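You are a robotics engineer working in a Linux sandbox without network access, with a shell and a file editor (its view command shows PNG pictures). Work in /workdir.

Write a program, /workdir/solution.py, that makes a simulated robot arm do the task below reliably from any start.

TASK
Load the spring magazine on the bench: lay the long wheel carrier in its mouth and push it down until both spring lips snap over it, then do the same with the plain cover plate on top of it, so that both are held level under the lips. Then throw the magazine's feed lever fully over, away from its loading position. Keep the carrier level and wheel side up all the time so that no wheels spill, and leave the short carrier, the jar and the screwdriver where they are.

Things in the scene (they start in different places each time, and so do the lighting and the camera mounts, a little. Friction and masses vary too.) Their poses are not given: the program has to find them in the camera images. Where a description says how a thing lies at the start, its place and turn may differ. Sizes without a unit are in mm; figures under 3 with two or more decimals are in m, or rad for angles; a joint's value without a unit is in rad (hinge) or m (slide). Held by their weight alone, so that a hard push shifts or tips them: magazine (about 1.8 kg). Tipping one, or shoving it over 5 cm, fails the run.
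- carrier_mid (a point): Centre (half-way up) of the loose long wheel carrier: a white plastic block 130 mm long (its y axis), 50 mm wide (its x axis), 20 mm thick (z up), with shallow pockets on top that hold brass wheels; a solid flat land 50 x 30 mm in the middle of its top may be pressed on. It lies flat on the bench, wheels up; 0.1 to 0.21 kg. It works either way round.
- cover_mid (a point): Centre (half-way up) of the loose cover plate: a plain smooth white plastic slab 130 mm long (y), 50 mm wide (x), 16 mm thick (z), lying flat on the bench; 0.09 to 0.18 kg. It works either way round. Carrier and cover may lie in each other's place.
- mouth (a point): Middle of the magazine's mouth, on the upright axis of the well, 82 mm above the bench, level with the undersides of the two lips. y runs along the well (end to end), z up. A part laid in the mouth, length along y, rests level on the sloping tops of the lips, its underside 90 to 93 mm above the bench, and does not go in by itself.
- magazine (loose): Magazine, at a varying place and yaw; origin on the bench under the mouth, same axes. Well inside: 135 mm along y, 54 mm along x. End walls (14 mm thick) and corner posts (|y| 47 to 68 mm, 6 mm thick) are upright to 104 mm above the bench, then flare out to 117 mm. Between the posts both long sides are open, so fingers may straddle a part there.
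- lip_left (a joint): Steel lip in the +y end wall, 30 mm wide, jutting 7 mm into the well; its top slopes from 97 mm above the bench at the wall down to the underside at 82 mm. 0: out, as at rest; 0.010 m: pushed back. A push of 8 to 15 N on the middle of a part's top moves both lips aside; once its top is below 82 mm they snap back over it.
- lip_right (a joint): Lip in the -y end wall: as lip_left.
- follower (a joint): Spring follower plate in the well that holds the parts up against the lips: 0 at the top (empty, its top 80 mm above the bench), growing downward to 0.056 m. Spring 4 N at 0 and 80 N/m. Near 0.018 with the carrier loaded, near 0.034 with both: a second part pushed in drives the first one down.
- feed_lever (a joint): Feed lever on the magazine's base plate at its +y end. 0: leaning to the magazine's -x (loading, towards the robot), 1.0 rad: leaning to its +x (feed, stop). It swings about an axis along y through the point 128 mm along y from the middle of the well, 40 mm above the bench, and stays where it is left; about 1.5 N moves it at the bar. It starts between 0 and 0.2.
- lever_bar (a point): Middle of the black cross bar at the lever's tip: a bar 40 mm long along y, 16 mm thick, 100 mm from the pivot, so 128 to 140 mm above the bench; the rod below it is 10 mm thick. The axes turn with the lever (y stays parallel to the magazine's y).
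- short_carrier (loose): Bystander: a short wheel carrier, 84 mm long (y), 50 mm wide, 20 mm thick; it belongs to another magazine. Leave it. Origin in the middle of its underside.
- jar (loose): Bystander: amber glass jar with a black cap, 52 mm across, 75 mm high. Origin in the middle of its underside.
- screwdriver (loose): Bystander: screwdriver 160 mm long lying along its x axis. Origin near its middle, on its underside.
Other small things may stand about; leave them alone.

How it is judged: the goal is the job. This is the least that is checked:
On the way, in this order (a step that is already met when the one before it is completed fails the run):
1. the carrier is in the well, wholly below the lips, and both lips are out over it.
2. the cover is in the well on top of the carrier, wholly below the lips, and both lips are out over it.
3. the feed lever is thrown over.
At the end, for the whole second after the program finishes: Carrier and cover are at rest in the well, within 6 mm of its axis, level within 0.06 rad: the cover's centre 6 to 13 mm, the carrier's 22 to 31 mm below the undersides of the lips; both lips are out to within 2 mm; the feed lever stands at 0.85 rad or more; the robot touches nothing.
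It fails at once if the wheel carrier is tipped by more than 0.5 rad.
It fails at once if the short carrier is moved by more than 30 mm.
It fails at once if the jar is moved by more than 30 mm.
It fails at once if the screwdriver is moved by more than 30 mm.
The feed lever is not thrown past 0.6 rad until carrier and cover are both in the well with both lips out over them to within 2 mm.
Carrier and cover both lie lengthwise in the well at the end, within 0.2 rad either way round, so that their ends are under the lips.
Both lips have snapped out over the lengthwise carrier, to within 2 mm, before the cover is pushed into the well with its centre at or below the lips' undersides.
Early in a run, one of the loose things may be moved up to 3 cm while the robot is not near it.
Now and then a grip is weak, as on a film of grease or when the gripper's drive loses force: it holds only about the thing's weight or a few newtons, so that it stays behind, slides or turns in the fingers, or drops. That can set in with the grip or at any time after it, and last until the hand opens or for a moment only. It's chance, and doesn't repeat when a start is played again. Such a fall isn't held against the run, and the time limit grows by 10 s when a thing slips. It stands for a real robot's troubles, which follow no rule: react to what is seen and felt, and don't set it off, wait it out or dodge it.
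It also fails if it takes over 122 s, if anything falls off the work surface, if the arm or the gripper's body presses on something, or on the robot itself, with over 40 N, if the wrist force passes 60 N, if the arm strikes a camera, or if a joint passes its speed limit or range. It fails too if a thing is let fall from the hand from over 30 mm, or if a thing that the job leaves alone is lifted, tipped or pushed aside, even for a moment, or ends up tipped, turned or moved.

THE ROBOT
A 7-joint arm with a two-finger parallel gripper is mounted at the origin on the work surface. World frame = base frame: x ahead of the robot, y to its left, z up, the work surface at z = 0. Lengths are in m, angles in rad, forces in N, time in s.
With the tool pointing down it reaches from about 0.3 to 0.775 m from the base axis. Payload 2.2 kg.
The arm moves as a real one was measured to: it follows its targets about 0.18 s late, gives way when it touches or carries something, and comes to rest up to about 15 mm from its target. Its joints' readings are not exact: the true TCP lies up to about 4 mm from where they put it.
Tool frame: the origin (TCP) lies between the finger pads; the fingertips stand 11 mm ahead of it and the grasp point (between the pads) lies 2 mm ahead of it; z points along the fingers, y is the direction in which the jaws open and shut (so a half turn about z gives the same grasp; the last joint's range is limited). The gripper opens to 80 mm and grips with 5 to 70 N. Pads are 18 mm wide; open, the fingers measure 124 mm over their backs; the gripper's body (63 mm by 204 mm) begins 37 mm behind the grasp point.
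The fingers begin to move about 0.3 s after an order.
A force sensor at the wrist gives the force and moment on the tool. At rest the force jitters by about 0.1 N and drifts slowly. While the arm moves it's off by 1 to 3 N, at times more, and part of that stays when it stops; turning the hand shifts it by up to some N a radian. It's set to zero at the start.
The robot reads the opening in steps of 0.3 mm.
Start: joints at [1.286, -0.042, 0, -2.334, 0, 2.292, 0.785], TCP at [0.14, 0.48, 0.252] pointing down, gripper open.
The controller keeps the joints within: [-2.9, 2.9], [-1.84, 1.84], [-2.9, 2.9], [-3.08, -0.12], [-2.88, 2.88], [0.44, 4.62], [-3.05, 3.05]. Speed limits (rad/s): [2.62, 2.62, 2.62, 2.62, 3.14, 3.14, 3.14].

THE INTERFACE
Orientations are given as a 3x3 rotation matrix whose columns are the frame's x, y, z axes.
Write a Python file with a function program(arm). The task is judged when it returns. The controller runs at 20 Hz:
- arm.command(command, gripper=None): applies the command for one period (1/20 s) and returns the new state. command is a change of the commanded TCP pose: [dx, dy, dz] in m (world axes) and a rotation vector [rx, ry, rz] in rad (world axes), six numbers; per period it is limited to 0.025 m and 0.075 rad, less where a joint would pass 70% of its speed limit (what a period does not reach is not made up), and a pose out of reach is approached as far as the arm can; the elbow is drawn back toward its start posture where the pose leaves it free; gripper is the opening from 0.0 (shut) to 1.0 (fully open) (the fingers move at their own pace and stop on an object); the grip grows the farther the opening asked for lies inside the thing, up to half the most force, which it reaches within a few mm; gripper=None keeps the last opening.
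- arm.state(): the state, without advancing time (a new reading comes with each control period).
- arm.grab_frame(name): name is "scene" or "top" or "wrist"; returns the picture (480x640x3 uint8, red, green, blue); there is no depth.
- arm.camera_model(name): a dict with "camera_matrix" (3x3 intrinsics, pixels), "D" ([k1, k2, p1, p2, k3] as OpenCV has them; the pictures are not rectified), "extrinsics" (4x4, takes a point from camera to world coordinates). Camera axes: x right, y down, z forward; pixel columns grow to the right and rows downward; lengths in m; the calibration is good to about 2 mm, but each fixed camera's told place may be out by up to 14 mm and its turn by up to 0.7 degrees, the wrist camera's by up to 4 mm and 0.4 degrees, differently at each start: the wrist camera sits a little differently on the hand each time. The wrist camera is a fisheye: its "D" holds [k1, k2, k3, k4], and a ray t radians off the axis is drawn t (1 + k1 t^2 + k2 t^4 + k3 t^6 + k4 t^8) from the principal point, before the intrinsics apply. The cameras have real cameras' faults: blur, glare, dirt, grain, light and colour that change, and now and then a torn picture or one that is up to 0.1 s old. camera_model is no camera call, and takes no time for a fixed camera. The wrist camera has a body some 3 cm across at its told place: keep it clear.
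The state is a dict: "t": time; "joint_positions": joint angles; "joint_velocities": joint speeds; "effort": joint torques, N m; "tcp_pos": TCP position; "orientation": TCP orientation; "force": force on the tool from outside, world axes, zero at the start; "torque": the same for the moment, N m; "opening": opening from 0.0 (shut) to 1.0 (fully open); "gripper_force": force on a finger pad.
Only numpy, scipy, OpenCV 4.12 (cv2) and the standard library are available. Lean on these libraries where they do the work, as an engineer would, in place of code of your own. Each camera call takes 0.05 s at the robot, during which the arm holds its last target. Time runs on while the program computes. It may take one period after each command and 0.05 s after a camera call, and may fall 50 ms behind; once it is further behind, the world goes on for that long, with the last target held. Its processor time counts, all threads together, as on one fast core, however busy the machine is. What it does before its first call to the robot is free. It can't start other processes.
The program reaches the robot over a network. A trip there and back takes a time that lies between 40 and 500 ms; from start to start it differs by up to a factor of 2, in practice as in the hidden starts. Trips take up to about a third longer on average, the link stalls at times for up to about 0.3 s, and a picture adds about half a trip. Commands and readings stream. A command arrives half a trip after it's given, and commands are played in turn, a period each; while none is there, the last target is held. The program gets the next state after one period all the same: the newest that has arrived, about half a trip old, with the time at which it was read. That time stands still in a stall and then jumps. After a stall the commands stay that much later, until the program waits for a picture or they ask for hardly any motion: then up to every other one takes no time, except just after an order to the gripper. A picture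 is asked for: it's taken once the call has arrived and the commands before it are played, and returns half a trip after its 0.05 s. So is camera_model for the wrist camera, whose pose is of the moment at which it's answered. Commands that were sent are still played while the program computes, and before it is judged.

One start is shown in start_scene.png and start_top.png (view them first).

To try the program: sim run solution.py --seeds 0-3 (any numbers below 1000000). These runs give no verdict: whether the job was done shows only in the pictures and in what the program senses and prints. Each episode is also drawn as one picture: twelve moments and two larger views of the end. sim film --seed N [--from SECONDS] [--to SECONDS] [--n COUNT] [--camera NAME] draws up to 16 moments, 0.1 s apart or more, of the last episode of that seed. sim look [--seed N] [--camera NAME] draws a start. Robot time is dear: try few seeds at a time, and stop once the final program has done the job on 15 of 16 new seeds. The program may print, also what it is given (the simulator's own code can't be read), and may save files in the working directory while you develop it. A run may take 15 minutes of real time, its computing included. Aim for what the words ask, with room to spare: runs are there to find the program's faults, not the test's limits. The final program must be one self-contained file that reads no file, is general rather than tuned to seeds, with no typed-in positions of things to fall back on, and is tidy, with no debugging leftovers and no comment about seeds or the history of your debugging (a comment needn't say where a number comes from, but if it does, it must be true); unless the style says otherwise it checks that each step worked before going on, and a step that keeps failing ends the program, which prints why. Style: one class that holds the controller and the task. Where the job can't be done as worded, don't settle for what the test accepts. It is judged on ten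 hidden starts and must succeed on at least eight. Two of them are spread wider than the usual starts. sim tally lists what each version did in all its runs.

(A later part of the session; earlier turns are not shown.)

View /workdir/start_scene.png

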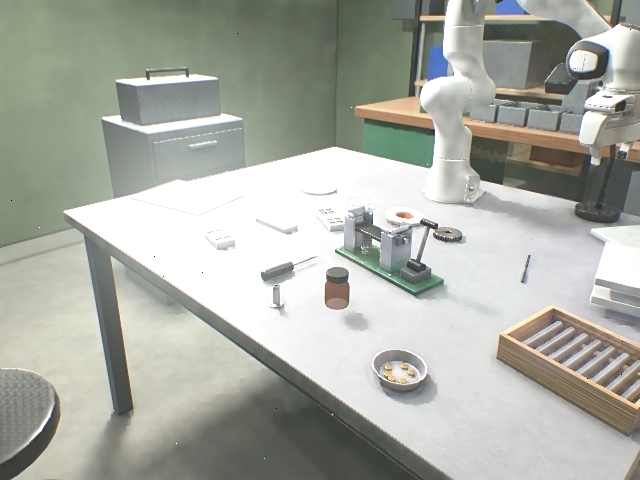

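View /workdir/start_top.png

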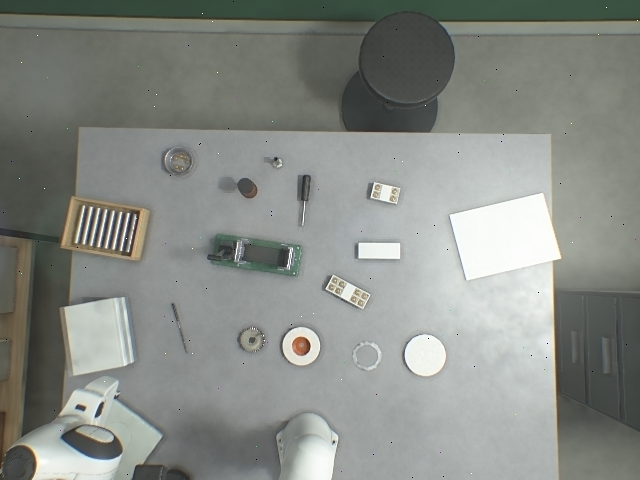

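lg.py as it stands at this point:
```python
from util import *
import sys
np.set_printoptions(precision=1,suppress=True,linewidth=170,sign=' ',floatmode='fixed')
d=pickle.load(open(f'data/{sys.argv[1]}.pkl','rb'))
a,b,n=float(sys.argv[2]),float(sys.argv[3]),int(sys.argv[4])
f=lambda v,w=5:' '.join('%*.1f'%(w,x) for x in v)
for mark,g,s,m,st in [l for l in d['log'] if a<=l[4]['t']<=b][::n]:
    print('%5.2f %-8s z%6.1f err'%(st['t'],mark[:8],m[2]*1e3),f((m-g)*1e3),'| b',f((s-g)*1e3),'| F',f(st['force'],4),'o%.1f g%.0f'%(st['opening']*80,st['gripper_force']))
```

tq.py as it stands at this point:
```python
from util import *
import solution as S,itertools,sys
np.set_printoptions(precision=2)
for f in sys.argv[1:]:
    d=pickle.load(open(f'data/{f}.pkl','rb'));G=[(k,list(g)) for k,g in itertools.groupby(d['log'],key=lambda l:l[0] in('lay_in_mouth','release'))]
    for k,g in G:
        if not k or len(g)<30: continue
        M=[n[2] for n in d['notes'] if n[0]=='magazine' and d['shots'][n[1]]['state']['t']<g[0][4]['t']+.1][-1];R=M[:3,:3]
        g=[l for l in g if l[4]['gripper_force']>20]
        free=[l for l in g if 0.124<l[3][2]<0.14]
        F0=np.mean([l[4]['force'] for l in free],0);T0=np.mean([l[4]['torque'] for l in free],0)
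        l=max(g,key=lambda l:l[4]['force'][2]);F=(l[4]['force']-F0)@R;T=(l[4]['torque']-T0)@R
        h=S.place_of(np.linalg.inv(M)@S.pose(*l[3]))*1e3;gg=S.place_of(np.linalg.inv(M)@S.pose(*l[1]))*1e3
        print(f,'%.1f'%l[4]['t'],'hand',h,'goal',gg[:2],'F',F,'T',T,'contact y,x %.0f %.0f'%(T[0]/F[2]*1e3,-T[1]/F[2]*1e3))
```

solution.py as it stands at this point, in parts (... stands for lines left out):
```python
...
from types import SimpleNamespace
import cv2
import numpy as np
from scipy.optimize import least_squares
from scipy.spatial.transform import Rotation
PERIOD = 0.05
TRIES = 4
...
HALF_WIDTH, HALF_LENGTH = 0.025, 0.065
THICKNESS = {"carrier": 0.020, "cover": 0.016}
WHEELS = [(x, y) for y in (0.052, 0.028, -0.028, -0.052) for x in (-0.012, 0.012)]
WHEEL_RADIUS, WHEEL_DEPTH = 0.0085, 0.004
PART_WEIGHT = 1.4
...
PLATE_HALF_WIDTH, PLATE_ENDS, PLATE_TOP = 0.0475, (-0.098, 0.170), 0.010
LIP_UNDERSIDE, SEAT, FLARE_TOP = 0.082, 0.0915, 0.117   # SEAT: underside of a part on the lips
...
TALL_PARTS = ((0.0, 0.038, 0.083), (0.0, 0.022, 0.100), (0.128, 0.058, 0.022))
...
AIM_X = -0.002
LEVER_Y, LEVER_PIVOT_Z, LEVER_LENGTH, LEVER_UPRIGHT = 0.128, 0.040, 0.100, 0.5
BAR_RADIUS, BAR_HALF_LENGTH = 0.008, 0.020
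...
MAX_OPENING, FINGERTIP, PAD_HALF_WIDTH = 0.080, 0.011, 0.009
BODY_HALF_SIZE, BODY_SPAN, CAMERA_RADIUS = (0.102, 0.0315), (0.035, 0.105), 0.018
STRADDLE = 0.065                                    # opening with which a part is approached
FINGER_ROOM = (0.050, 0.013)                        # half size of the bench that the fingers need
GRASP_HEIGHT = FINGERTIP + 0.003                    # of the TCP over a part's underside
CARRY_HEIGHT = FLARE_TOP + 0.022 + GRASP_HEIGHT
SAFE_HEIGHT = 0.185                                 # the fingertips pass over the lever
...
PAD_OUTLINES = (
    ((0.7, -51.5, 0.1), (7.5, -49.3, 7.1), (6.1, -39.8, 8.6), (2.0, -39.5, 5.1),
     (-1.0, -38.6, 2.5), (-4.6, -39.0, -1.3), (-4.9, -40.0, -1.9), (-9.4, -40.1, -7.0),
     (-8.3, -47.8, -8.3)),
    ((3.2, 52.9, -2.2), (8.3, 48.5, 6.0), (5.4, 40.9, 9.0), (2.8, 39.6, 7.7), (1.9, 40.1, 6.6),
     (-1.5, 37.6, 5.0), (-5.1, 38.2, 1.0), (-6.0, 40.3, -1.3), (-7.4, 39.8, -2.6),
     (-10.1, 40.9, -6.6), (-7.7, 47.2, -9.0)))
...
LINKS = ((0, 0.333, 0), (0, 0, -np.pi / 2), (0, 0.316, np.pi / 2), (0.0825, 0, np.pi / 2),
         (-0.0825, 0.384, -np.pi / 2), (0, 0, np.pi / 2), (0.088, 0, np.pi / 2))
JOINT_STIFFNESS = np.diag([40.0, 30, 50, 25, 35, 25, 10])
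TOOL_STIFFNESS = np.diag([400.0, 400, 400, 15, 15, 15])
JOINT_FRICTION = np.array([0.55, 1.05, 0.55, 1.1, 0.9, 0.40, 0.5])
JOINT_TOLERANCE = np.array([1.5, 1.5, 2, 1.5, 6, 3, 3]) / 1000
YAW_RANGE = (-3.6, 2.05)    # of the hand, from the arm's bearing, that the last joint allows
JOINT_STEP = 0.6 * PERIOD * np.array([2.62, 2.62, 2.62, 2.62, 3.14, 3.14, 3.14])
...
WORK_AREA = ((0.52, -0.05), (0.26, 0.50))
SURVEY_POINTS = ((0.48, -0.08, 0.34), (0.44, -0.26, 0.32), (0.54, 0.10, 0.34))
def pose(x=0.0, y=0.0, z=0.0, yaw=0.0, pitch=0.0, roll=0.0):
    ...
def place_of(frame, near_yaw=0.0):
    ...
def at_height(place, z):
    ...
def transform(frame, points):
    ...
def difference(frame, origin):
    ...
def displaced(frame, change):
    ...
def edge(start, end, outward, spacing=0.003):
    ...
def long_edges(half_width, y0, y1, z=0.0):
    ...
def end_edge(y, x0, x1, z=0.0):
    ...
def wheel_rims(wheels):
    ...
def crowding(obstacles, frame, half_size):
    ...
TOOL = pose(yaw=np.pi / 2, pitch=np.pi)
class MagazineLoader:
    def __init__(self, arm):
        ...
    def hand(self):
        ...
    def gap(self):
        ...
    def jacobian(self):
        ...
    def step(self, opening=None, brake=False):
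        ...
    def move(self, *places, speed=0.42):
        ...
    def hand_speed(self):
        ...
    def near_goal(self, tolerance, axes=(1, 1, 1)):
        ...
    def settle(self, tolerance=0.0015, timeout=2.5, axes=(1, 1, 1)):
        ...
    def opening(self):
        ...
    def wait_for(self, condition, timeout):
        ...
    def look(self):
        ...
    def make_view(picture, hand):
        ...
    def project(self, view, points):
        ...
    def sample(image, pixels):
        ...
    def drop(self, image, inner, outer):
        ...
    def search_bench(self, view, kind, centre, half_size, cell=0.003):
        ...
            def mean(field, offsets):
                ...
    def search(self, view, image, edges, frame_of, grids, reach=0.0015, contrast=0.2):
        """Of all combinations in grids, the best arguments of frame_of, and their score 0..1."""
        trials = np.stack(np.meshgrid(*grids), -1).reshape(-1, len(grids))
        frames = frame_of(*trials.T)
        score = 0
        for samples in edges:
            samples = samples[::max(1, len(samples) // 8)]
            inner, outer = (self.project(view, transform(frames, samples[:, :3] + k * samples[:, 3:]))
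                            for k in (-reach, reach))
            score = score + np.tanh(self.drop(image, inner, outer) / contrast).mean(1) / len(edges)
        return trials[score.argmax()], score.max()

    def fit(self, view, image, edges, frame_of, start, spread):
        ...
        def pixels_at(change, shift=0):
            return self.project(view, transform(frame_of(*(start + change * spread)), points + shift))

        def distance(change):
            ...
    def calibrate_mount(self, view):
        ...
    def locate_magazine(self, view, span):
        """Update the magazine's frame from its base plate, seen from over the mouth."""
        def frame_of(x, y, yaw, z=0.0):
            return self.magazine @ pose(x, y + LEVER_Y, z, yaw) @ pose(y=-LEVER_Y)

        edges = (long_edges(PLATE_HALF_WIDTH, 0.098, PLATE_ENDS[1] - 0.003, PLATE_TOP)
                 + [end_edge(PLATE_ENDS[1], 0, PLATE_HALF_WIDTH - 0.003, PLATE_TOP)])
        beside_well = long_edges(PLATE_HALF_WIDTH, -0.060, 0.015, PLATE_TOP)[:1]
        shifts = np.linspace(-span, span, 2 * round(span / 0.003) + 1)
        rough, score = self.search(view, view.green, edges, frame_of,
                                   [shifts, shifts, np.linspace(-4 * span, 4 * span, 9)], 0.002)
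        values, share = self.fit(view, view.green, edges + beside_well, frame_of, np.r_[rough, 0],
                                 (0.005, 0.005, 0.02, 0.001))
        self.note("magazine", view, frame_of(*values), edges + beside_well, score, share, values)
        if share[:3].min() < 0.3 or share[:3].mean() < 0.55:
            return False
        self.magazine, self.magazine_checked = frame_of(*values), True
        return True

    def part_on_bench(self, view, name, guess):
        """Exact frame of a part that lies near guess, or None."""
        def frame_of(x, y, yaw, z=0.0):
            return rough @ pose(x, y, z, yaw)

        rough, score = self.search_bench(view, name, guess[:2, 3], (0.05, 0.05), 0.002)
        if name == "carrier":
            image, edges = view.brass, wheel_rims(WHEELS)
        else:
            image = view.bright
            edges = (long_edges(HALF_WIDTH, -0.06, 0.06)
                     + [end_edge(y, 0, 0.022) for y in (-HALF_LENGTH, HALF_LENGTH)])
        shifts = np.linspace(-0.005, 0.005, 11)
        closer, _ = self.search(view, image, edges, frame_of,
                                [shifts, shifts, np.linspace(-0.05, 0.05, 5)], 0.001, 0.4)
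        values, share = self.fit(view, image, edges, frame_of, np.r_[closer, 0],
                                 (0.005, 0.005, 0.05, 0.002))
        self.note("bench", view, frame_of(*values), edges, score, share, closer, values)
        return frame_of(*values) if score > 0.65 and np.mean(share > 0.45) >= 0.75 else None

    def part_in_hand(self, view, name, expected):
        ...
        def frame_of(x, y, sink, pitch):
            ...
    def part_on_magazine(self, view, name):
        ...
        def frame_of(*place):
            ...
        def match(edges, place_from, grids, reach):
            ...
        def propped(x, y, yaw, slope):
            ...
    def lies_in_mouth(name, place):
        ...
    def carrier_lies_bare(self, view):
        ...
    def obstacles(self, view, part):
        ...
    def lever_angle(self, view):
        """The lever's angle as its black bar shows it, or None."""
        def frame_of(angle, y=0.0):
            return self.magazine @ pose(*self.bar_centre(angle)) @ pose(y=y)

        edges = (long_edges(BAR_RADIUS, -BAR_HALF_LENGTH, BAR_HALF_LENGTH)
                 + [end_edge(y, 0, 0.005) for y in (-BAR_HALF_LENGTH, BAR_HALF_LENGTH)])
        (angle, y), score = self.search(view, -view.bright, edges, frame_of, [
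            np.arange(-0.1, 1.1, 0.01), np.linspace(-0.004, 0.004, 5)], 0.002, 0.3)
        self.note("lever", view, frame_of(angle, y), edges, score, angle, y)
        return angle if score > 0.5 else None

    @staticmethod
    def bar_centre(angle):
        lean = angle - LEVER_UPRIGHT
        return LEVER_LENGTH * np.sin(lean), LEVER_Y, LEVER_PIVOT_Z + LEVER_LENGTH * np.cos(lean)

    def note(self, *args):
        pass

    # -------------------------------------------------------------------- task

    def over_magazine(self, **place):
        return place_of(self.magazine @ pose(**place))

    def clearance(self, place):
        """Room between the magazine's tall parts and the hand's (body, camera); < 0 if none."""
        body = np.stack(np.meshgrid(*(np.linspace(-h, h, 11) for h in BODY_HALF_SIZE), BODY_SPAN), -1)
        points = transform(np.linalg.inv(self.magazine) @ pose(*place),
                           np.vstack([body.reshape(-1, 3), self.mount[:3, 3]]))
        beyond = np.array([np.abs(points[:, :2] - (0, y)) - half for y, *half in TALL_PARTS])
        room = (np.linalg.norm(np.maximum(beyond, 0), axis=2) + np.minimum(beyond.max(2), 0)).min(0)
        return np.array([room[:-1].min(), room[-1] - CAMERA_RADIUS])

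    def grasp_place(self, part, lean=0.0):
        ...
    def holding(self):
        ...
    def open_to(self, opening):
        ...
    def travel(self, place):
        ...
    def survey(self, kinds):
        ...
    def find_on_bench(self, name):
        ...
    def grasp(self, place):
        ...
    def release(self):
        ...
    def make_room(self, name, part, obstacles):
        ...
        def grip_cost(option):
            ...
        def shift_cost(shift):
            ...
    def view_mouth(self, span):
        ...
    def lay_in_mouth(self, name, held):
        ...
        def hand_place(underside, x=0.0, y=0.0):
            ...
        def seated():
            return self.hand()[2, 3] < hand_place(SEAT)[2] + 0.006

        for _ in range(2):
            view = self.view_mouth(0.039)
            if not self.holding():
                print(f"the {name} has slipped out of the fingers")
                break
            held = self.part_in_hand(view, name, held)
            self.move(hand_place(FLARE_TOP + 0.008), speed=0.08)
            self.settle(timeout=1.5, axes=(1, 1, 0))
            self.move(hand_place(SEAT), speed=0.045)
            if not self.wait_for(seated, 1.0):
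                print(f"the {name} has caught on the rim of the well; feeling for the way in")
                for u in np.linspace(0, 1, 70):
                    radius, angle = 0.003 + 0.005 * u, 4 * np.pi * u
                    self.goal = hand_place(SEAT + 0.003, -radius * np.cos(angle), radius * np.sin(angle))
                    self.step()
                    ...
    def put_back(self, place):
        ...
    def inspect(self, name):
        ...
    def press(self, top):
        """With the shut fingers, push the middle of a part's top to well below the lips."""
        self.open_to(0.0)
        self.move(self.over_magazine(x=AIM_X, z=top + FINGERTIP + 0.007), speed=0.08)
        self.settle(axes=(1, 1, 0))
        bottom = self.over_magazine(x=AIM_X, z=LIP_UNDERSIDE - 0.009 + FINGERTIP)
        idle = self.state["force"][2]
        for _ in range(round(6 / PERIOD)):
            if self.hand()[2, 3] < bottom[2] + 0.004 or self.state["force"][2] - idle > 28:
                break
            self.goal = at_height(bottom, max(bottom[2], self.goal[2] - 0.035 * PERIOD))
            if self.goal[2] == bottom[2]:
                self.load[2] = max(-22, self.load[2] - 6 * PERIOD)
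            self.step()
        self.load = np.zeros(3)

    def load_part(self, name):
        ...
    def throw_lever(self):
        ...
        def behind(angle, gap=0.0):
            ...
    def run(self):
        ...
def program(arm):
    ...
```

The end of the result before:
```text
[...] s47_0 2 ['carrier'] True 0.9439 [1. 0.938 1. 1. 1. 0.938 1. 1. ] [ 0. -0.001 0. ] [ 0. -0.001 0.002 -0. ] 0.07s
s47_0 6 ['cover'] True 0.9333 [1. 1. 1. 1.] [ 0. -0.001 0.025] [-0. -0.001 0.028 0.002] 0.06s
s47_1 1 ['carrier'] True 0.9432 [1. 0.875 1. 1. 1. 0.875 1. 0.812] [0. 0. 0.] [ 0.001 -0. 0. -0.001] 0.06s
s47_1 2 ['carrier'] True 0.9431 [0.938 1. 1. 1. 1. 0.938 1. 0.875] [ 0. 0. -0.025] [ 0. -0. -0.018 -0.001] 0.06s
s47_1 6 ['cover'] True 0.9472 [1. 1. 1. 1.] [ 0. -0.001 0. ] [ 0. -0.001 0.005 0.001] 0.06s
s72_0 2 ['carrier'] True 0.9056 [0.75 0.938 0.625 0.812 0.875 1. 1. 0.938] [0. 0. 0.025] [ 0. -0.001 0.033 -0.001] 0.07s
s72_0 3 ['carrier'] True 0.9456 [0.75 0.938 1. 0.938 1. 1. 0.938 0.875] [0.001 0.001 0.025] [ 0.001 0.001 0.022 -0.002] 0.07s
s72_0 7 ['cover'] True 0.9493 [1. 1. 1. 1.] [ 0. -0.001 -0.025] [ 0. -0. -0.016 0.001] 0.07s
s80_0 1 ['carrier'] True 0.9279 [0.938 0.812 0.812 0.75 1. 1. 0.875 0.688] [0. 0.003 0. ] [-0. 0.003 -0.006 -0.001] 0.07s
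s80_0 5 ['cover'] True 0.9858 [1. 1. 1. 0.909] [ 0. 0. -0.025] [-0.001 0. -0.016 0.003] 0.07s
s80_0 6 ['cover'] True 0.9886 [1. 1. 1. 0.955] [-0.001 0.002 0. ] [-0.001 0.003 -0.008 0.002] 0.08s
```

```bash
cd /workdir && sed -i 's/        shifts = np.linspace(-0.005, 0.005, 11)\n//' solution.py && python3 - <<'E'
s=open('solution.py').read()
a='''        shifts = np.linspace(-0.005, 0.005, 11)
        closer, _ = self.search(view, image, edges, frame_of,
                                [shifts, shifts, np.linspace(-0.05, 0.05, 5)], 0.001, 0.4)
'''
b='''        closer, _ = self.search(view, image, edges, frame_of, [
            np.linspace(-0.003, 0.003, 7), np.linspace(-0.009, 0.009, 19),
            np.linspace(-0.05, 0.05, 5)], 0.001, 0.4)
'''
assert a in s;open('solution.py','w').write(s.replace(a,b))
import numpy as np
np.set_printoptions(precision=3,suppress=True,linewidth=170)
R=np.load('stats.npy');ok=R[:,1]>0.3
x,y,yaw=R[:,2],R[:,3],R[:,4]
px=x+0.031*np.cos(yaw)-0.128*np.sin(yaw);py=y+0.031*np.sin(yaw)+0.128*np.cos(yaw);r=np.hypot(px,py)
print(np.percentile(R[ok],[0,3,50,97,100],axis=0))
i=np.argsort(-r*ok)[:10];print(np.c_[R[i,:5],r[i]])
for c in (5,10):
    rr=np.hypot(R[:,c+1],R[:,c+2])*(R[:,c]>.5);i=np.argsort(-rr)[:4];print(np.c_[R[i,0],R[i,c:c+3],rr[i]])
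    rr[rr==0]=9;i=np.argsort(rr)[:3];print(np.c_[R[i,0],R[i,c:c+3],rr[i]])
E
```

```text
[[  1.      0.303   0.427  -0.069  -0.367   0.313   0.307  -0.43    0.      0.008   0.395   0.388  -0.448   0.      0.011]
 [  4.81    0.348   0.444  -0.04   -0.367   0.61    0.388  -0.403   0.02    0.039   0.6     0.409  -0.422   0.025   0.032]
 [ 65.5     0.49    0.571   0.12   -0.105   0.879   0.524  -0.241   0.186   0.203   0.977   0.523  -0.223   0.171   0.192]
 [126.19    0.59    0.685   0.238   0.209   0.943   0.651  -0.054   0.381   0.391   0.988   0.673  -0.049   0.384   0.417]
 [130.      0.652   0.706   0.258   0.209   0.962   0.685   0.017   0.509   0.448   0.99    0.7    -0.04    0.47    0.49 ]]
[[ 47.      0.404   0.706   0.075  -0.105   0.776]
 [ 87.      0.42    0.679   0.165  -0.052   0.774]
 [ 48.      0.469   0.667   0.189   0.      0.767]
 [ 55.      0.582   0.613   0.249  -0.209   0.764]
 [ 77.      0.476   0.634   0.192  -0.157   0.753]
 [ 27.      0.521   0.685  -0.015  -0.209   0.749]
 [ 91.      0.526   0.646   0.153  -0.157   0.749]
 [  9.      0.366   0.688   0.132   0.157   0.747]
 [ 33.      0.431   0.643   0.135  -0.209   0.745]
 [123.      0.384   0.673  -0.024  -0.262   0.742]]
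[[82.     0.636  0.58  -0.43   0.722]
 [14.     0.85   0.67  -0.232  0.709]
 [ 2.     0.929  0.685 -0.145  0.7  ]
 [18.     0.618  0.601 -0.355  0.698]]
[[52.     0.902  0.403 -0.127  0.423]
 [ 5.     0.711  0.409 -0.154  0.437]
 [51.     0.962  0.406 -0.169  0.44 ]]
[[114.      0.988   0.673  -0.295   0.735]
 [107.      0.908   0.613  -0.382   0.722]
 [ 84.      0.965   0.676  -0.253   0.722]
 [ 47.      0.983   0.673  -0.259   0.721]]
[[ 35.      0.981   0.424  -0.088   0.433]
 [100.      0.987   0.388  -0.199   0.436]
 [ 56.      0.571   0.421  -0.133   0.442]]
```

```bash
cd /workdir && python3 - <<'E'
import pickle,numpy as np,glob
for f in sorted(glob.glob('data/s[0-9]*_*.pkl')):
    d=pickle.load(open(f,'rb'));L=d['log'];out=[]
    for i in range(1,len(L)):
        if L[i-1][0]=='press' and L[i][0]!='press':
            seg=L[i-25:i+25];z=np.array([l[3][2] for l in seg]);F=np.array([l[4]['force'][2] for l in seg])
            Mz=[s['magazine'] for s in d['shots'] if s['state']['t']>L[i][4]['t'] and s['magazine'] is not None]
            out.append('top %.1f (mag z %.1f) F %.1f'%((z.min()-0.011)*1e3,Mz[0][2,3]*1e3 if Mz else 0,F.max()))
    print(f,*out,sep=' | ')
E
python3 lg.py s80_0 58 62.5 2
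```

```text
data/s101_0.pkl | top 73.6 (mag z -0.1) F 8.0 | top 73.3 (mag z 0.9) F 10.1
data/s102_0.pkl | top 75.1 (mag z 2.2) F 8.2 | top 75.8 (mag z 2.2) F 9.9
data/s103_0.pkl | top 75.3 (mag z 1.8) F 6.8 | top 75.1 (mag z 1.3) F 11.1
data/s104_0.pkl | top 76.5 (mag z 2.5) F 9.6 | top 87.0 (mag z 2.6) F 29.5 | top 87.5 (mag z 2.5) F 29.8 | top 88.1 (mag z 2.5) F 30.2
data/s104_1.pkl | top 76.1 (mag z 2.9) F 8.0 | top 76.3 (mag z 2.3) F 7.0
data/s105_0.pkl | top 74.6 (mag z 1.6) F 7.3 | top 73.5 (mag z 0.7) F 6.9
data/s11_0.pkl | top 74.5 (mag z 0.0) F 9.4 | top 73.7 (mag z -0.1) F 7.7
data/s13_0.pkl | top 75.8 (mag z 2.0) F 18.2
data/s13_1.pkl | top 68.8 (mag z 2.5) F 9.1 | top 67.2 (mag z 1.1) F 12.0
data/s18_0.pkl | top 76.5 (mag z 3.0) F 8.5 | top 75.7 (mag z 3.3) F 8.8
data/s18_1.pkl
data/s21_0.pkl | top 75.9 (mag z 2.3) F 7.7 | top 75.8 (mag z 2.5) F 6.7
data/s25_0.pkl | top 73.9 (mag z 1.4) F 8.1 | top 74.0 (mag z 1.5) F 7.4
data/s31_0.pkl | top 75.6 (mag z 2.2) F 8.4 | top 75.4 (mag z 2.2) F 9.2
data/s31_1.pkl
data/s31_2.pkl | top 75.9 (mag z 2.4) F 7.8 | top 76.1 (mag z 2.5) F 8.7
data/s39_0.pkl | top 74.3 (mag z 1.5) F 8.9 | top 74.4 (mag z 1.5) F 8.6
data/s45_0.pkl | top 74.2 (mag z 1.2) F 6.8 | top 75.6 (mag z 2.5) F 7.5 | top 76.3 (mag z 2.0) F 4.3 | top 75.2 (mag z 2.0) F 4.3
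data/s47_0.pkl | top 76.5 (mag z 2.8) F 7.0 | top 76.4 (mag z 2.8) F 5.5
data/s47_1.pkl | top 76.4 (mag z 2.8) F 6.5 | top 76.8 (mag z 2.7) F 6.7
data/s72_0.pkl | top 73.8 (mag z 0.7) F 7.5 | top 73.5 (mag z 0.5) F 7.8
data/s7_0.pkl | top 75.4 (mag z 0.9) F 8.2 | top 75.2 (mag z 0.8) F 10.9
data/s80_0.pkl | top 74.6 (mag z 0.6) F 6.5 | top 74.6 (mag z 0.6) F 7.3
data/s9_0.pkl | top 75.8 (mag z 3.3) F 7.3 | top 76.2 (mag z 3.3) F 10.0
58.04 press    z 152.6 err   0.6  -0.3  -0.5  -3.5  -1.9  -1.0 | b  -5.7  -0.6   3.6  14.2   9.6  -2.6 | F -0.0 -0.2 -0.1 o3.3 g0
58.17 press    z 152.6 err   0.8  -0.4   1.8  -3.6  -1.9  -1.0 | b  -3.5  -0.8  -0.7  14.3   9.5  -5.9 | F -0.3  0.0 -0.2 o0.5 g0
58.28 press    z 152.6 err   1.2  -0.4   7.4  -3.8  -1.9  -0.9 | b  -1.9  -0.9  -3.4  14.8   8.6  -7.3 | F -0.4 -0.3 -0.0 o0.5 g0
58.38 press    z 152.6 err   1.7  -0.5  14.5  -4.1  -1.9  -1.0 | b  -1.5  -0.9  -4.1  15.6   7.1  -7.6 | F -0.3 -0.1 -0.1 o0.5 g0
58.44 press    z 152.6 err   2.2  -0.6  21.2  -4.3  -1.9  -1.0 | b  -1.4  -0.9  -4.3  16.4   5.4  -7.6 | F -0.4 -0.2  0.1 o0.5 g0
58.58 press    z 151.7 err   2.3  -0.7  24.8  -4.1  -1.9  -1.5 | b  -1.4  -0.9  -4.4  17.1   4.2  -7.5 | F -0.4 -0.1  0.2 o0.5 g0
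58.68 press    z 147.7 err   2.1  -0.6  21.6  -3.9  -1.7  -3.1 | b  -1.4  -0.8  -4.4  17.4   3.5  -7.5 | F -1.2 -0.3  1.5 o0.5 g0
58.78 press    z 140.7 err   1.5  -0.4  14.6  -3.7  -1.2  -3.3 | b  -1.4  -0.8  -4.3  17.5   3.3  -7.5 | F -0.6 -0.0  0.2 o0.5 g0
58.89 press    z 132.2 err   0.9  -0.3   6.0  -3.6  -0.5  -2.2 | b  -1.5  -0.8  -4.3  17.5   3.1  -7.6 | F -0.7 -0.2 -0.2 o0.5 g0
58.99 press    z 126.1 err   0.6  -0.2  -0.0  -3.6  -0.1  -1.0 | b  -1.6  -0.8  -4.3  17.5   3.2  -7.7 | F -0.8 -0.6 -0.1 o0.5 g0
59.04 press    z 124.3 err   0.5  -0.2  -1.9  -3.6  -0.0  -0.5 | b  -4.6  -0.7   1.5  17.4   3.0  -4.8 | F -0.8  0.1 -0.1 o0.5 g0
59.17 press    z 122.9 err   0.5  -0.2  -1.5  -3.6  -0.1  -0.6 | b  -5.7  -0.6   3.5  17.4   3.3  -0.9 | F -0.2 -0.1 -0.1 o0.5 g0
59.28 press    z 122.9 err   0.6  -0.2   2.1  -3.5  -0.2  -1.1 | b  -3.3  -0.7  -1.0  17.5   3.0  -5.5 | F -0.3  0.4 -0.1 o0.5 g0
59.38 press    z 123.0 err   0.6  -0.2   5.6  -3.5  -0.2  -1.2 | b  -1.9  -0.8  -3.4  17.2   2.4  -7.0 | F -0.3  0.1 -0.1 o0.5 g0
59.48 press    z 123.3 err   0.8  -0.1   9.5  -3.4  -0.3  -1.8 | b  -1.4  -0.9  -4.0  16.6   1.6  -7.3 | F -0.1 -0.0  0.0 o0.5 g0
59.58 press    z 123.3 err   0.7  -0.1  12.9  -3.4  -0.4  -1.7 | b  -1.3  -0.8  -4.2  15.9   0.8  -7.2 | F -0.1  0.3  0.0 o0.5 g0
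59.67 press    z 122.4 err   0.6  -0.1  15.6  -3.3  -0.4  -1.9 | b  -0.4  -0.9  -4.2  15.2   0.0  -6.4 | F -0.7 -0.0  0.1 o0.5 g0
59.78 press    z 119.4 err   0.7  -0.1  16.0  -3.3  -0.4  -3.2 | b   1.5  -1.0  -4.2  14.6  -0.4  -4.7 | F -1.0 -0.1  3.6 o0.5 g2
59.88 press    z 117.6 err   1.4  -0.0  17.7  -3.1  -0.6  -6.2 | b   3.2  -1.1  -4.2  14.4  -0.6  -3.2 | F -1.4  0.4  5.0 o0.5 g2
59.98 press    z 116.3 err   1.8   0.1  19.9  -2.7  -0.9  -8.6 | b   4.4  -1.3  -4.2  14.2  -0.6  -2.1 | F -1.2  0.4  5.3 o0.5 g3
60.08 press    z 114.9 err   2.2   0.2  22.0  -2.5  -1.1 -10.3 | b   5.5  -1.6  -4.2  14.5  -0.1  -1.2 | F -1.1  0.2  6.1 o0.5 g3
60.17 press    z 113.4 err   2.4   0.2  24.0  -2.4  -1.3 -11.6 | b   5.8  -1.7  -4.2  14.7   0.3  -1.0 | F  0.5  0.0  1.4 o0.5 g0
60.27 press    z 110.1 err   2.4   0.3  24.2  -2.4  -1.2 -11.9 | b   5.8  -1.8  -4.2  14.6   0.3  -1.0 | F -0.7 -0.3  7.3 o0.5 g3
60.37 press    z 106.4 err   1.9   0.2  21.8  -2.6  -1.1 -10.3 | b   5.7  -1.8  -4.9  14.7   0.4  -0.4 | F  0.8  0.1  3.9 o0.5 g2
60.46 press    z 101.9 err   2.0   0.2  17.2  -2.7  -0.8  -9.5 | b   5.4  -1.7  -5.9  14.9   0.7   0.6 | F -0.1  0.2  4.6 o0.5 g2
60.58 press    z  96.3 err   2.0   0.2  11.7  -2.7  -0.4  -8.0 | b   5.1  -1.6  -6.9  15.0   0.9   1.6 | F  0.3  0.6  4.5 o0.5 g3
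60.69 press    z  92.3 err   2.0   0.2   7.7  -2.8  -0.1  -7.2 | b   3.8  -1.5  -7.9  15.0   1.1   1.6 | F  1.1  0.1  2.9 o0.5 g1
60.78 press    z  89.4 err   2.0   0.2   4.8  -2.9   0.1  -6.2 | b   0.6  -1.3  -8.8  15.1   1.1   0.2 | F  0.7  0.6  3.2 o0.5 g2
60.88 inspect  z  87.5 err   2.0   0.2   2.0  -2.9   0.2  -5.2 | b  -1.8  -1.1  -6.4  15.2   1.0  -1.6 | F  0.6  0.4  3.2 o0.5 g2
60.98 inspect  z  86.4 err   2.0   0.2  -5.5  -2.9   0.3  -4.7 | b  -4.8  -1.0   1.8  16.2   1.9   0.6 | F  0.7  0.1  3.7 o0.5 g2
61.07 inspect  z  86.0 err   2.0   0.2 -16.7  -2.9   0.3  -5.0 | b  -5.6  -1.0   3.8  16.4   4.2   1.0 | F  0.0  0.2  4.0 o0.5 g2
61.18 inspect  z  85.6 err   2.1   0.2 -30.4  -2.9   0.4  -5.2 | b  -5.8  -0.9   4.3  15.4   7.0   1.0 | F -0.3  0.0  3.6 o0.5 g2
61.27 inspect  z  86.2 err   2.3   0.2 -43.6  -3.0   0.3  -6.2 | b  -5.8  -0.7   4.5  14.3   9.2   0.9 | F -1.7  0.2  3.0 o0.5 g2
61.37 inspect  z  89.7 err   2.8   0.1 -52.3  -3.0   0.0  -7.4 | b  -5.8  -0.6   4.5  13.0  11.0   0.8 | F -1.4  0.2  2.0 o0.5 g1
61.49 inspect  z 100.9 err   3.5  -0.1 -49.6  -3.0  -0.7  -7.3 | b  -5.9  -0.5   4.5  12.0  12.5   0.7 | F -0.5 -0.1 -1.2 o0.5 g0
61.57 inspect  z 110.1 err   3.5  -0.2 -43.5  -3.0  -1.2  -7.4 | b  -5.9  -0.5   4.4  11.4  13.6   0.4 | F  0.2 -0.6  0.5 o0.5 g0
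61.68 inspect  z 126.5 err   2.3  -0.5 -27.2  -3.0  -2.3  -7.8 | b  -6.0  -0.4   4.2  11.3  14.1   0.2 | F  0.6 -0.1  0.4 o0.5 g0
61.79 inspect  z 141.2 err   2.2  -0.7 -12.4  -3.1  -3.2  -8.8 | b  -5.3  -0.5   4.1  11.3  14.6   0.5 | F -0.6  1.0 -0.0 o0.5 g0
61.88 inspect  z 150.9 err   2.0  -0.8  -2.7  -3.2  -3.8  -9.9 | b  -2.4  -0.6   4.2  11.3  15.1   3.1 | F -0.6 -0.3  1.0 o0.5 g0
61.97 inspect  z 156.0 err   1.9  -0.8   2.3  -3.5  -4.0 -10.7 | b   0.1  -0.8   2.3  11.4  15.4   6.1 | F -0.4  0.1  0.9 o0.5 g0
62.08 inspect  z 157.4 err   1.8  -0.8   3.8  -4.0  -3.7 -10.7 | b   2.6  -0.9  -1.4  11.8  15.3  10.1 | F -0.4 -0.3 -0.4 o0.5 g0
62.15 inspect  z 157.3 err   1.5  -0.8   3.7  -4.1  -3.5  -9.6 | b   3.3  -1.0  -2.3  12.3  14.7  11.2 | F -0.1 -0.3 -0.1 o0.5 g0
62.27 inspect  z 157.2 err   1.2  -0.7   3.5  -4.2  -3.3  -7.7 | b   3.6  -1.0  -2.6  12.5  14.3  11.6 | F -0.2 -0.0  0.5 o0.5 g0
62.36 inspect  z 156.8 err   0.8  -0.7   3.2  -4.2  -3.2  -6.1 | b   3.8  -1.0  -2.8  12.8  13.8   9.1 | F -0.1 -0.0  0.3 o5.9 g0
62.48 inspect  z 155.2 err   0.3  -0.7   1.5  -4.0  -3.0  -2.9 | b   4.0  -1.0  -3.0  12.9  13.5   7.1 | F -0.3 -0.7 -0.1 o17.8 g0
```

```bash
cd /workdir && sed -i 's/z=LIP_UNDERSIDE - 0.009 + FINGERTIP/z=LIP_UNDERSIDE - 0.011 + FINGERTIP/' solution.py && python3 - <<'E'
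s=open('solution.py').read()
def rep(a,b):
    global s
    assert s.count(a)==1,(s.count(a),a)
    s=s.replace(a,b)
rep('''        rough, score = self.search(view, view.green, edges, frame_of,
                                   [shifts, shifts, np.linspace(-4 * span, 4 * span, 9)], 0.002)''','''        rough, _ = self.search(view, view.green, edges, frame_of,
                               [shifts, shifts, np.linspace(-4 * span, 4 * span, 9)], 0.002)''')
rep('edges + beside_well, score, share, values)','edges + beside_well, share, values)')
rep('''        def frame_of(angle, y=0.0):
            return self.magazine @ pose(*self.bar_centre(angle)) @ pose(y=y)''','''        def frame_of(angle, y):
            return self.magazine @ pose(*self.bar_centre(angle)) @ pose(y=y)''')
rep('(angle, y), score = self.search(view, -view','(angle, _), score = self.search(view, -view')
rep('frame_of(angle, y), edges, score, angle, y)','frame_of(angle, 0), edges, score, angle)')
rep('''            inner, outer = (self.project(view, transform(frames, samples[:, :3] + k * samples[:, 3:]))
                            for k in (-reach, reach))''','''            points, outward = np.hsplit(samples[::max(1, len(samples) // 8)], 2)
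            inner, outer = (self.project(view, transform(frames, points + k * outward))
                            for k in (-reach, reach))''')
rep('''            samples = samples[::max(1, len(samples) // 8)]
''','')
rep('''            return self.project(view, transform(frame_of(*(start + change * spread)), points + shift))''','''            frame = frame_of(*(start + change * spread))
            return self.project(view, transform(frame, points + shift))''')
rep('''        body = np.stack(np.meshgrid(*(np.linspace(-h, h, 11) for h in BODY_HALF_SIZE), BODY_SPAN), -1)
''','''        across, along = (np.linspace(-half, half, 11) for half in BODY_HALF_SIZE)
        body = np.stack(np.meshgrid(across, along, BODY_SPAN), -1)
''')
rep('''                    radius, angle = 0.003 + 0.005 * u, 4 * np.pi * u
                    self.goal = hand_place(SEAT + 0.003, -radius * np.cos(angle), radius * np.sin(angle))
''','''                    spiral = (0.003 + 0.005 * u) * np.exp(-4j * np.pi * u)
                    self.goal = hand_place(SEAT + 0.003, -spiral.real, -spiral.imag)
''')
open('src.py','w').write(s)
E
cat > strip.py <<'E'
import re
s=open('src.py').read()
s=s.replace('''    def note(self, *args):
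        pass

''','')
s=re.sub(r'^ *self\.note\(.*\n','',s,flags=re.M)
open('solution.py','w').write(s)
E
python3 strip.py; awk 'length>100{print FILENAME": "FNR": "length}' solution.py; python3 -m pyflakes solution.py 2>&1 | head; grep -n -i -E "note|seed|debug" solution.py; python3 -c "import solution"; sed -n '/def lay_in_mouth/,$p' solution.py
```

```text
    def lay_in_mouth(self, name, held):
        """Lower the held part onto the lips and let go.  False if it is still in the hand."""
        def hand_place(underside, x=0.0, y=0.0):
            pitch = place_of(held)[4]
            part = pose(AIM_X + x, y, underside + THICKNESS[name],
                        pitch=pitch - np.clip(pitch, -0.25, 0.25))
            return place_of(self.magazine @ part @ np.linalg.inv(held))

        def seated():
            return self.hand()[2, 3] < hand_place(SEAT)[2] + 0.006

        for _ in range(2):
            view = self.view_mouth(0.039)
            if not self.holding():
                print(f"the {name} has slipped out of the fingers")
                break
            held = self.part_in_hand(view, name, held)
            self.move(hand_place(FLARE_TOP + 0.008), speed=0.08)
            self.settle(timeout=1.5, axes=(1, 1, 0))
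            self.move(hand_place(SEAT), speed=0.045)
            if not self.wait_for(seated, 1.0):
                print(f"the {name} has caught on the rim of the well; feeling for the way in")
                for u in np.linspace(0, 1, 70):
                    spiral = (0.003 + 0.005 * u) * np.exp(-4j * np.pi * u)
                    self.goal = hand_place(SEAT + 0.003, -spiral.real, -spiral.imag)
                    self.step()
                    if seated():
                        break
                self.move(hand_place(SEAT))
            if self.wait_for(seated, 0.6):
                break
            self.move(self.over_magazine(z=CARRY_HEIGHT), speed=0.1)
        else:
            return False
        self.release()
        return True

    def put_back(self, place):
        """Set the held part down on the bench, where it settles flat."""
        self.travel(at_height(place, 0.06))
        self.move(place, speed=0.05)
        self.settle(0.004, 1.5)
        self.release()
        self.move(at_height(place, 0.12))

    def inspect(self, name):
        """Rise over the mouth and return the part's place on the magazine, or None."""
        hover = self.over_magazine(z=CARRY_HEIGHT)
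        if np.linalg.norm(hover[:2] - self.goal[:2]) > 0.05:
            self.travel(hover)
        else:
            self.move(at_height(self.goal, hover[2]), hover, speed=0.15)
        self.open_to(MAX_OPENING)
        for x, y in ((0, 0), (0.015, -0.015), (0.008, 0.012)):
            if x:
                self.move(self.over_magazine(x=x, y=y, z=SAFE_HEIGHT - 0.01))
            view = self.view_mouth(0.006)
            if name == "cover" and self.carrier_lies_bare(view):
                return None
            place = self.part_on_magazine(view, name)
            if place is not None:
                return place
        return None

    def press(self, top):
        """With the shut fingers, push the middle of a part's top to well below the lips."""
        self.open_to(0.0)
        self.move(self.over_magazine(x=AIM_X, z=top + FINGERTIP + 0.007), speed=0.08)
        self.settle(axes=(1, 1, 0))
        bottom = self.over_magazine(x=AIM_X, z=LIP_UNDERSIDE - 0.011 + FINGERTIP)
        idle = self.state["force"][2]
        for _ in range(round(6 / PERIOD)):
            if self.hand()[2, 3] < bottom[2] + 0.004 or self.state["force"][2] - idle > 28:
                break
            self.goal = at_height(bottom, max(bottom[2], self.goal[2] - 0.035 * PERIOD))
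            if self.goal[2] == bottom[2]:
                self.load[2] = max(-22, self.load[2] - 6 * PERIOD)
            self.step()
        self.load = np.zeros(3)

    def load_part(self, name):
        """Work on a part, going by where it is seen to be, until the lips hold it."""
        place = None        # of the part on the magazine; None while it is elsewhere
        origin = None       # of the hand when it took the part from the bench
        slid = False
        for _ in range(2 * TRIES):
            if place is None:
                part, obstacles = self.find_on_bench(name)
                if part is None:
                    place = None if origin is None else self.inspect(name)
                    if place is None:
                        raise RuntimeError(f"the {name} cannot be found")
                    continue
                grasp = origin = self.grasp_place(part)
                crowded = not slid and crowding(obstacles, part, FINGER_ROOM) >= 1
                slid = crowded or self.clearance(grasp).min() < 0.008
                if slid:
                    self.make_room(name, part, obstacles)
                    continue
                self.parts[name] = part
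                if abs(grasp[3] - self.goal[3]) > 1:
                    self.travel(at_height(grasp, 0.12))
            elif self.lies_in_mouth(name, place):
                self.press(max(place[2], SEAT + THICKNESS[name]))
                place = self.inspect(name)
                if place is not None and place[2] < LIP_UNDERSIDE + 0.005:
                    return
                print(f"the {name} is not seen under the lips")
                continue
            else:
                print(f"the {name} lies askew on the magazine; taking it again")
                part = self.magazine @ pose(*place)
                grasp = place_of(part @ pose(z=GRASP_HEIGHT - THICKNESS[name]))
                grasp[4:] = np.clip(place[4], -0.2, 0.2), 0
                self.step(STRADDLE)

            if not self.grasp(grasp):
                place = None if place is None else self.inspect(name)
                continue
            self.parts.pop(name, None)
            _, y, z, _, pitch, _ = place_of(np.linalg.inv(self.hand()) @ part)
            self.load = np.array([0, 0, PART_WEIGHT])
            height = CARRY_HEIGHT if place is None else SAFE_HEIGHT
            self.move(at_height(grasp, height), self.over_magazine(z=height))
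            if self.lay_in_mouth(name, pose(0, y, z, 0, pitch)):
                place = self.inspect(name)
            else:
                self.put_back(origin)
                self.parts[name], place = pose(*origin), None
        raise RuntimeError(f"the {name} does not go under the lips")

    def throw_lever(self):
        """Push the lever's bar along its arc to the stop with the edge of the shut fingers."""
        def behind(angle, gap=0.0):
            x, y, z = self.bar_centre(angle)
            return self.over_magazine(x=x - BAR_RADIUS - PAD_HALF_WIDTH - gap, y=y,
                                      z=z - BAR_RADIUS + FINGERTIP, yaw=-np.pi / 2)

        overlook = at_height(behind(0, 0.015), SAFE_HEIGHT)
        self.step(0.0)
        self.travel(overlook)
        for _ in range(TRIES - 1):
            self.move(behind(0, 0.015), speed=0.1)
            self.settle(0.003)
            self.move(behind(0))
            self.load = 1.5 * self.magazine[:3, 0]
            for angle in np.linspace(0, 1, 40):
                self.goal = behind(angle)
                self.step()
            self.move(behind(1, -0.003))
            self.settle(0.003, 1.2)
            self.load = np.zeros(3)
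            self.move(behind(1, 0.025), overlook, speed=0.25)
            angle = self.lever_angle(self.look())
            if angle is not None and angle > 0.92:
                return
        raise RuntimeError("the feed lever is not seen at its stop")

    def run(self):
        try:
            self.survey(["magazine", *THICKNESS])
            if self.magazine is None:
                raise RuntimeError("the magazine cannot be found")
            for name in THICKNESS:
                self.load_part(name)
                print(f"the {name} is under the lips")
            self.throw_lever()
            print("the feed lever is thrown; done")
        except RuntimeError as reason:
            print(f"giving up: {reason}")


def program(arm):
    MagazineLoader(arm).run()
```

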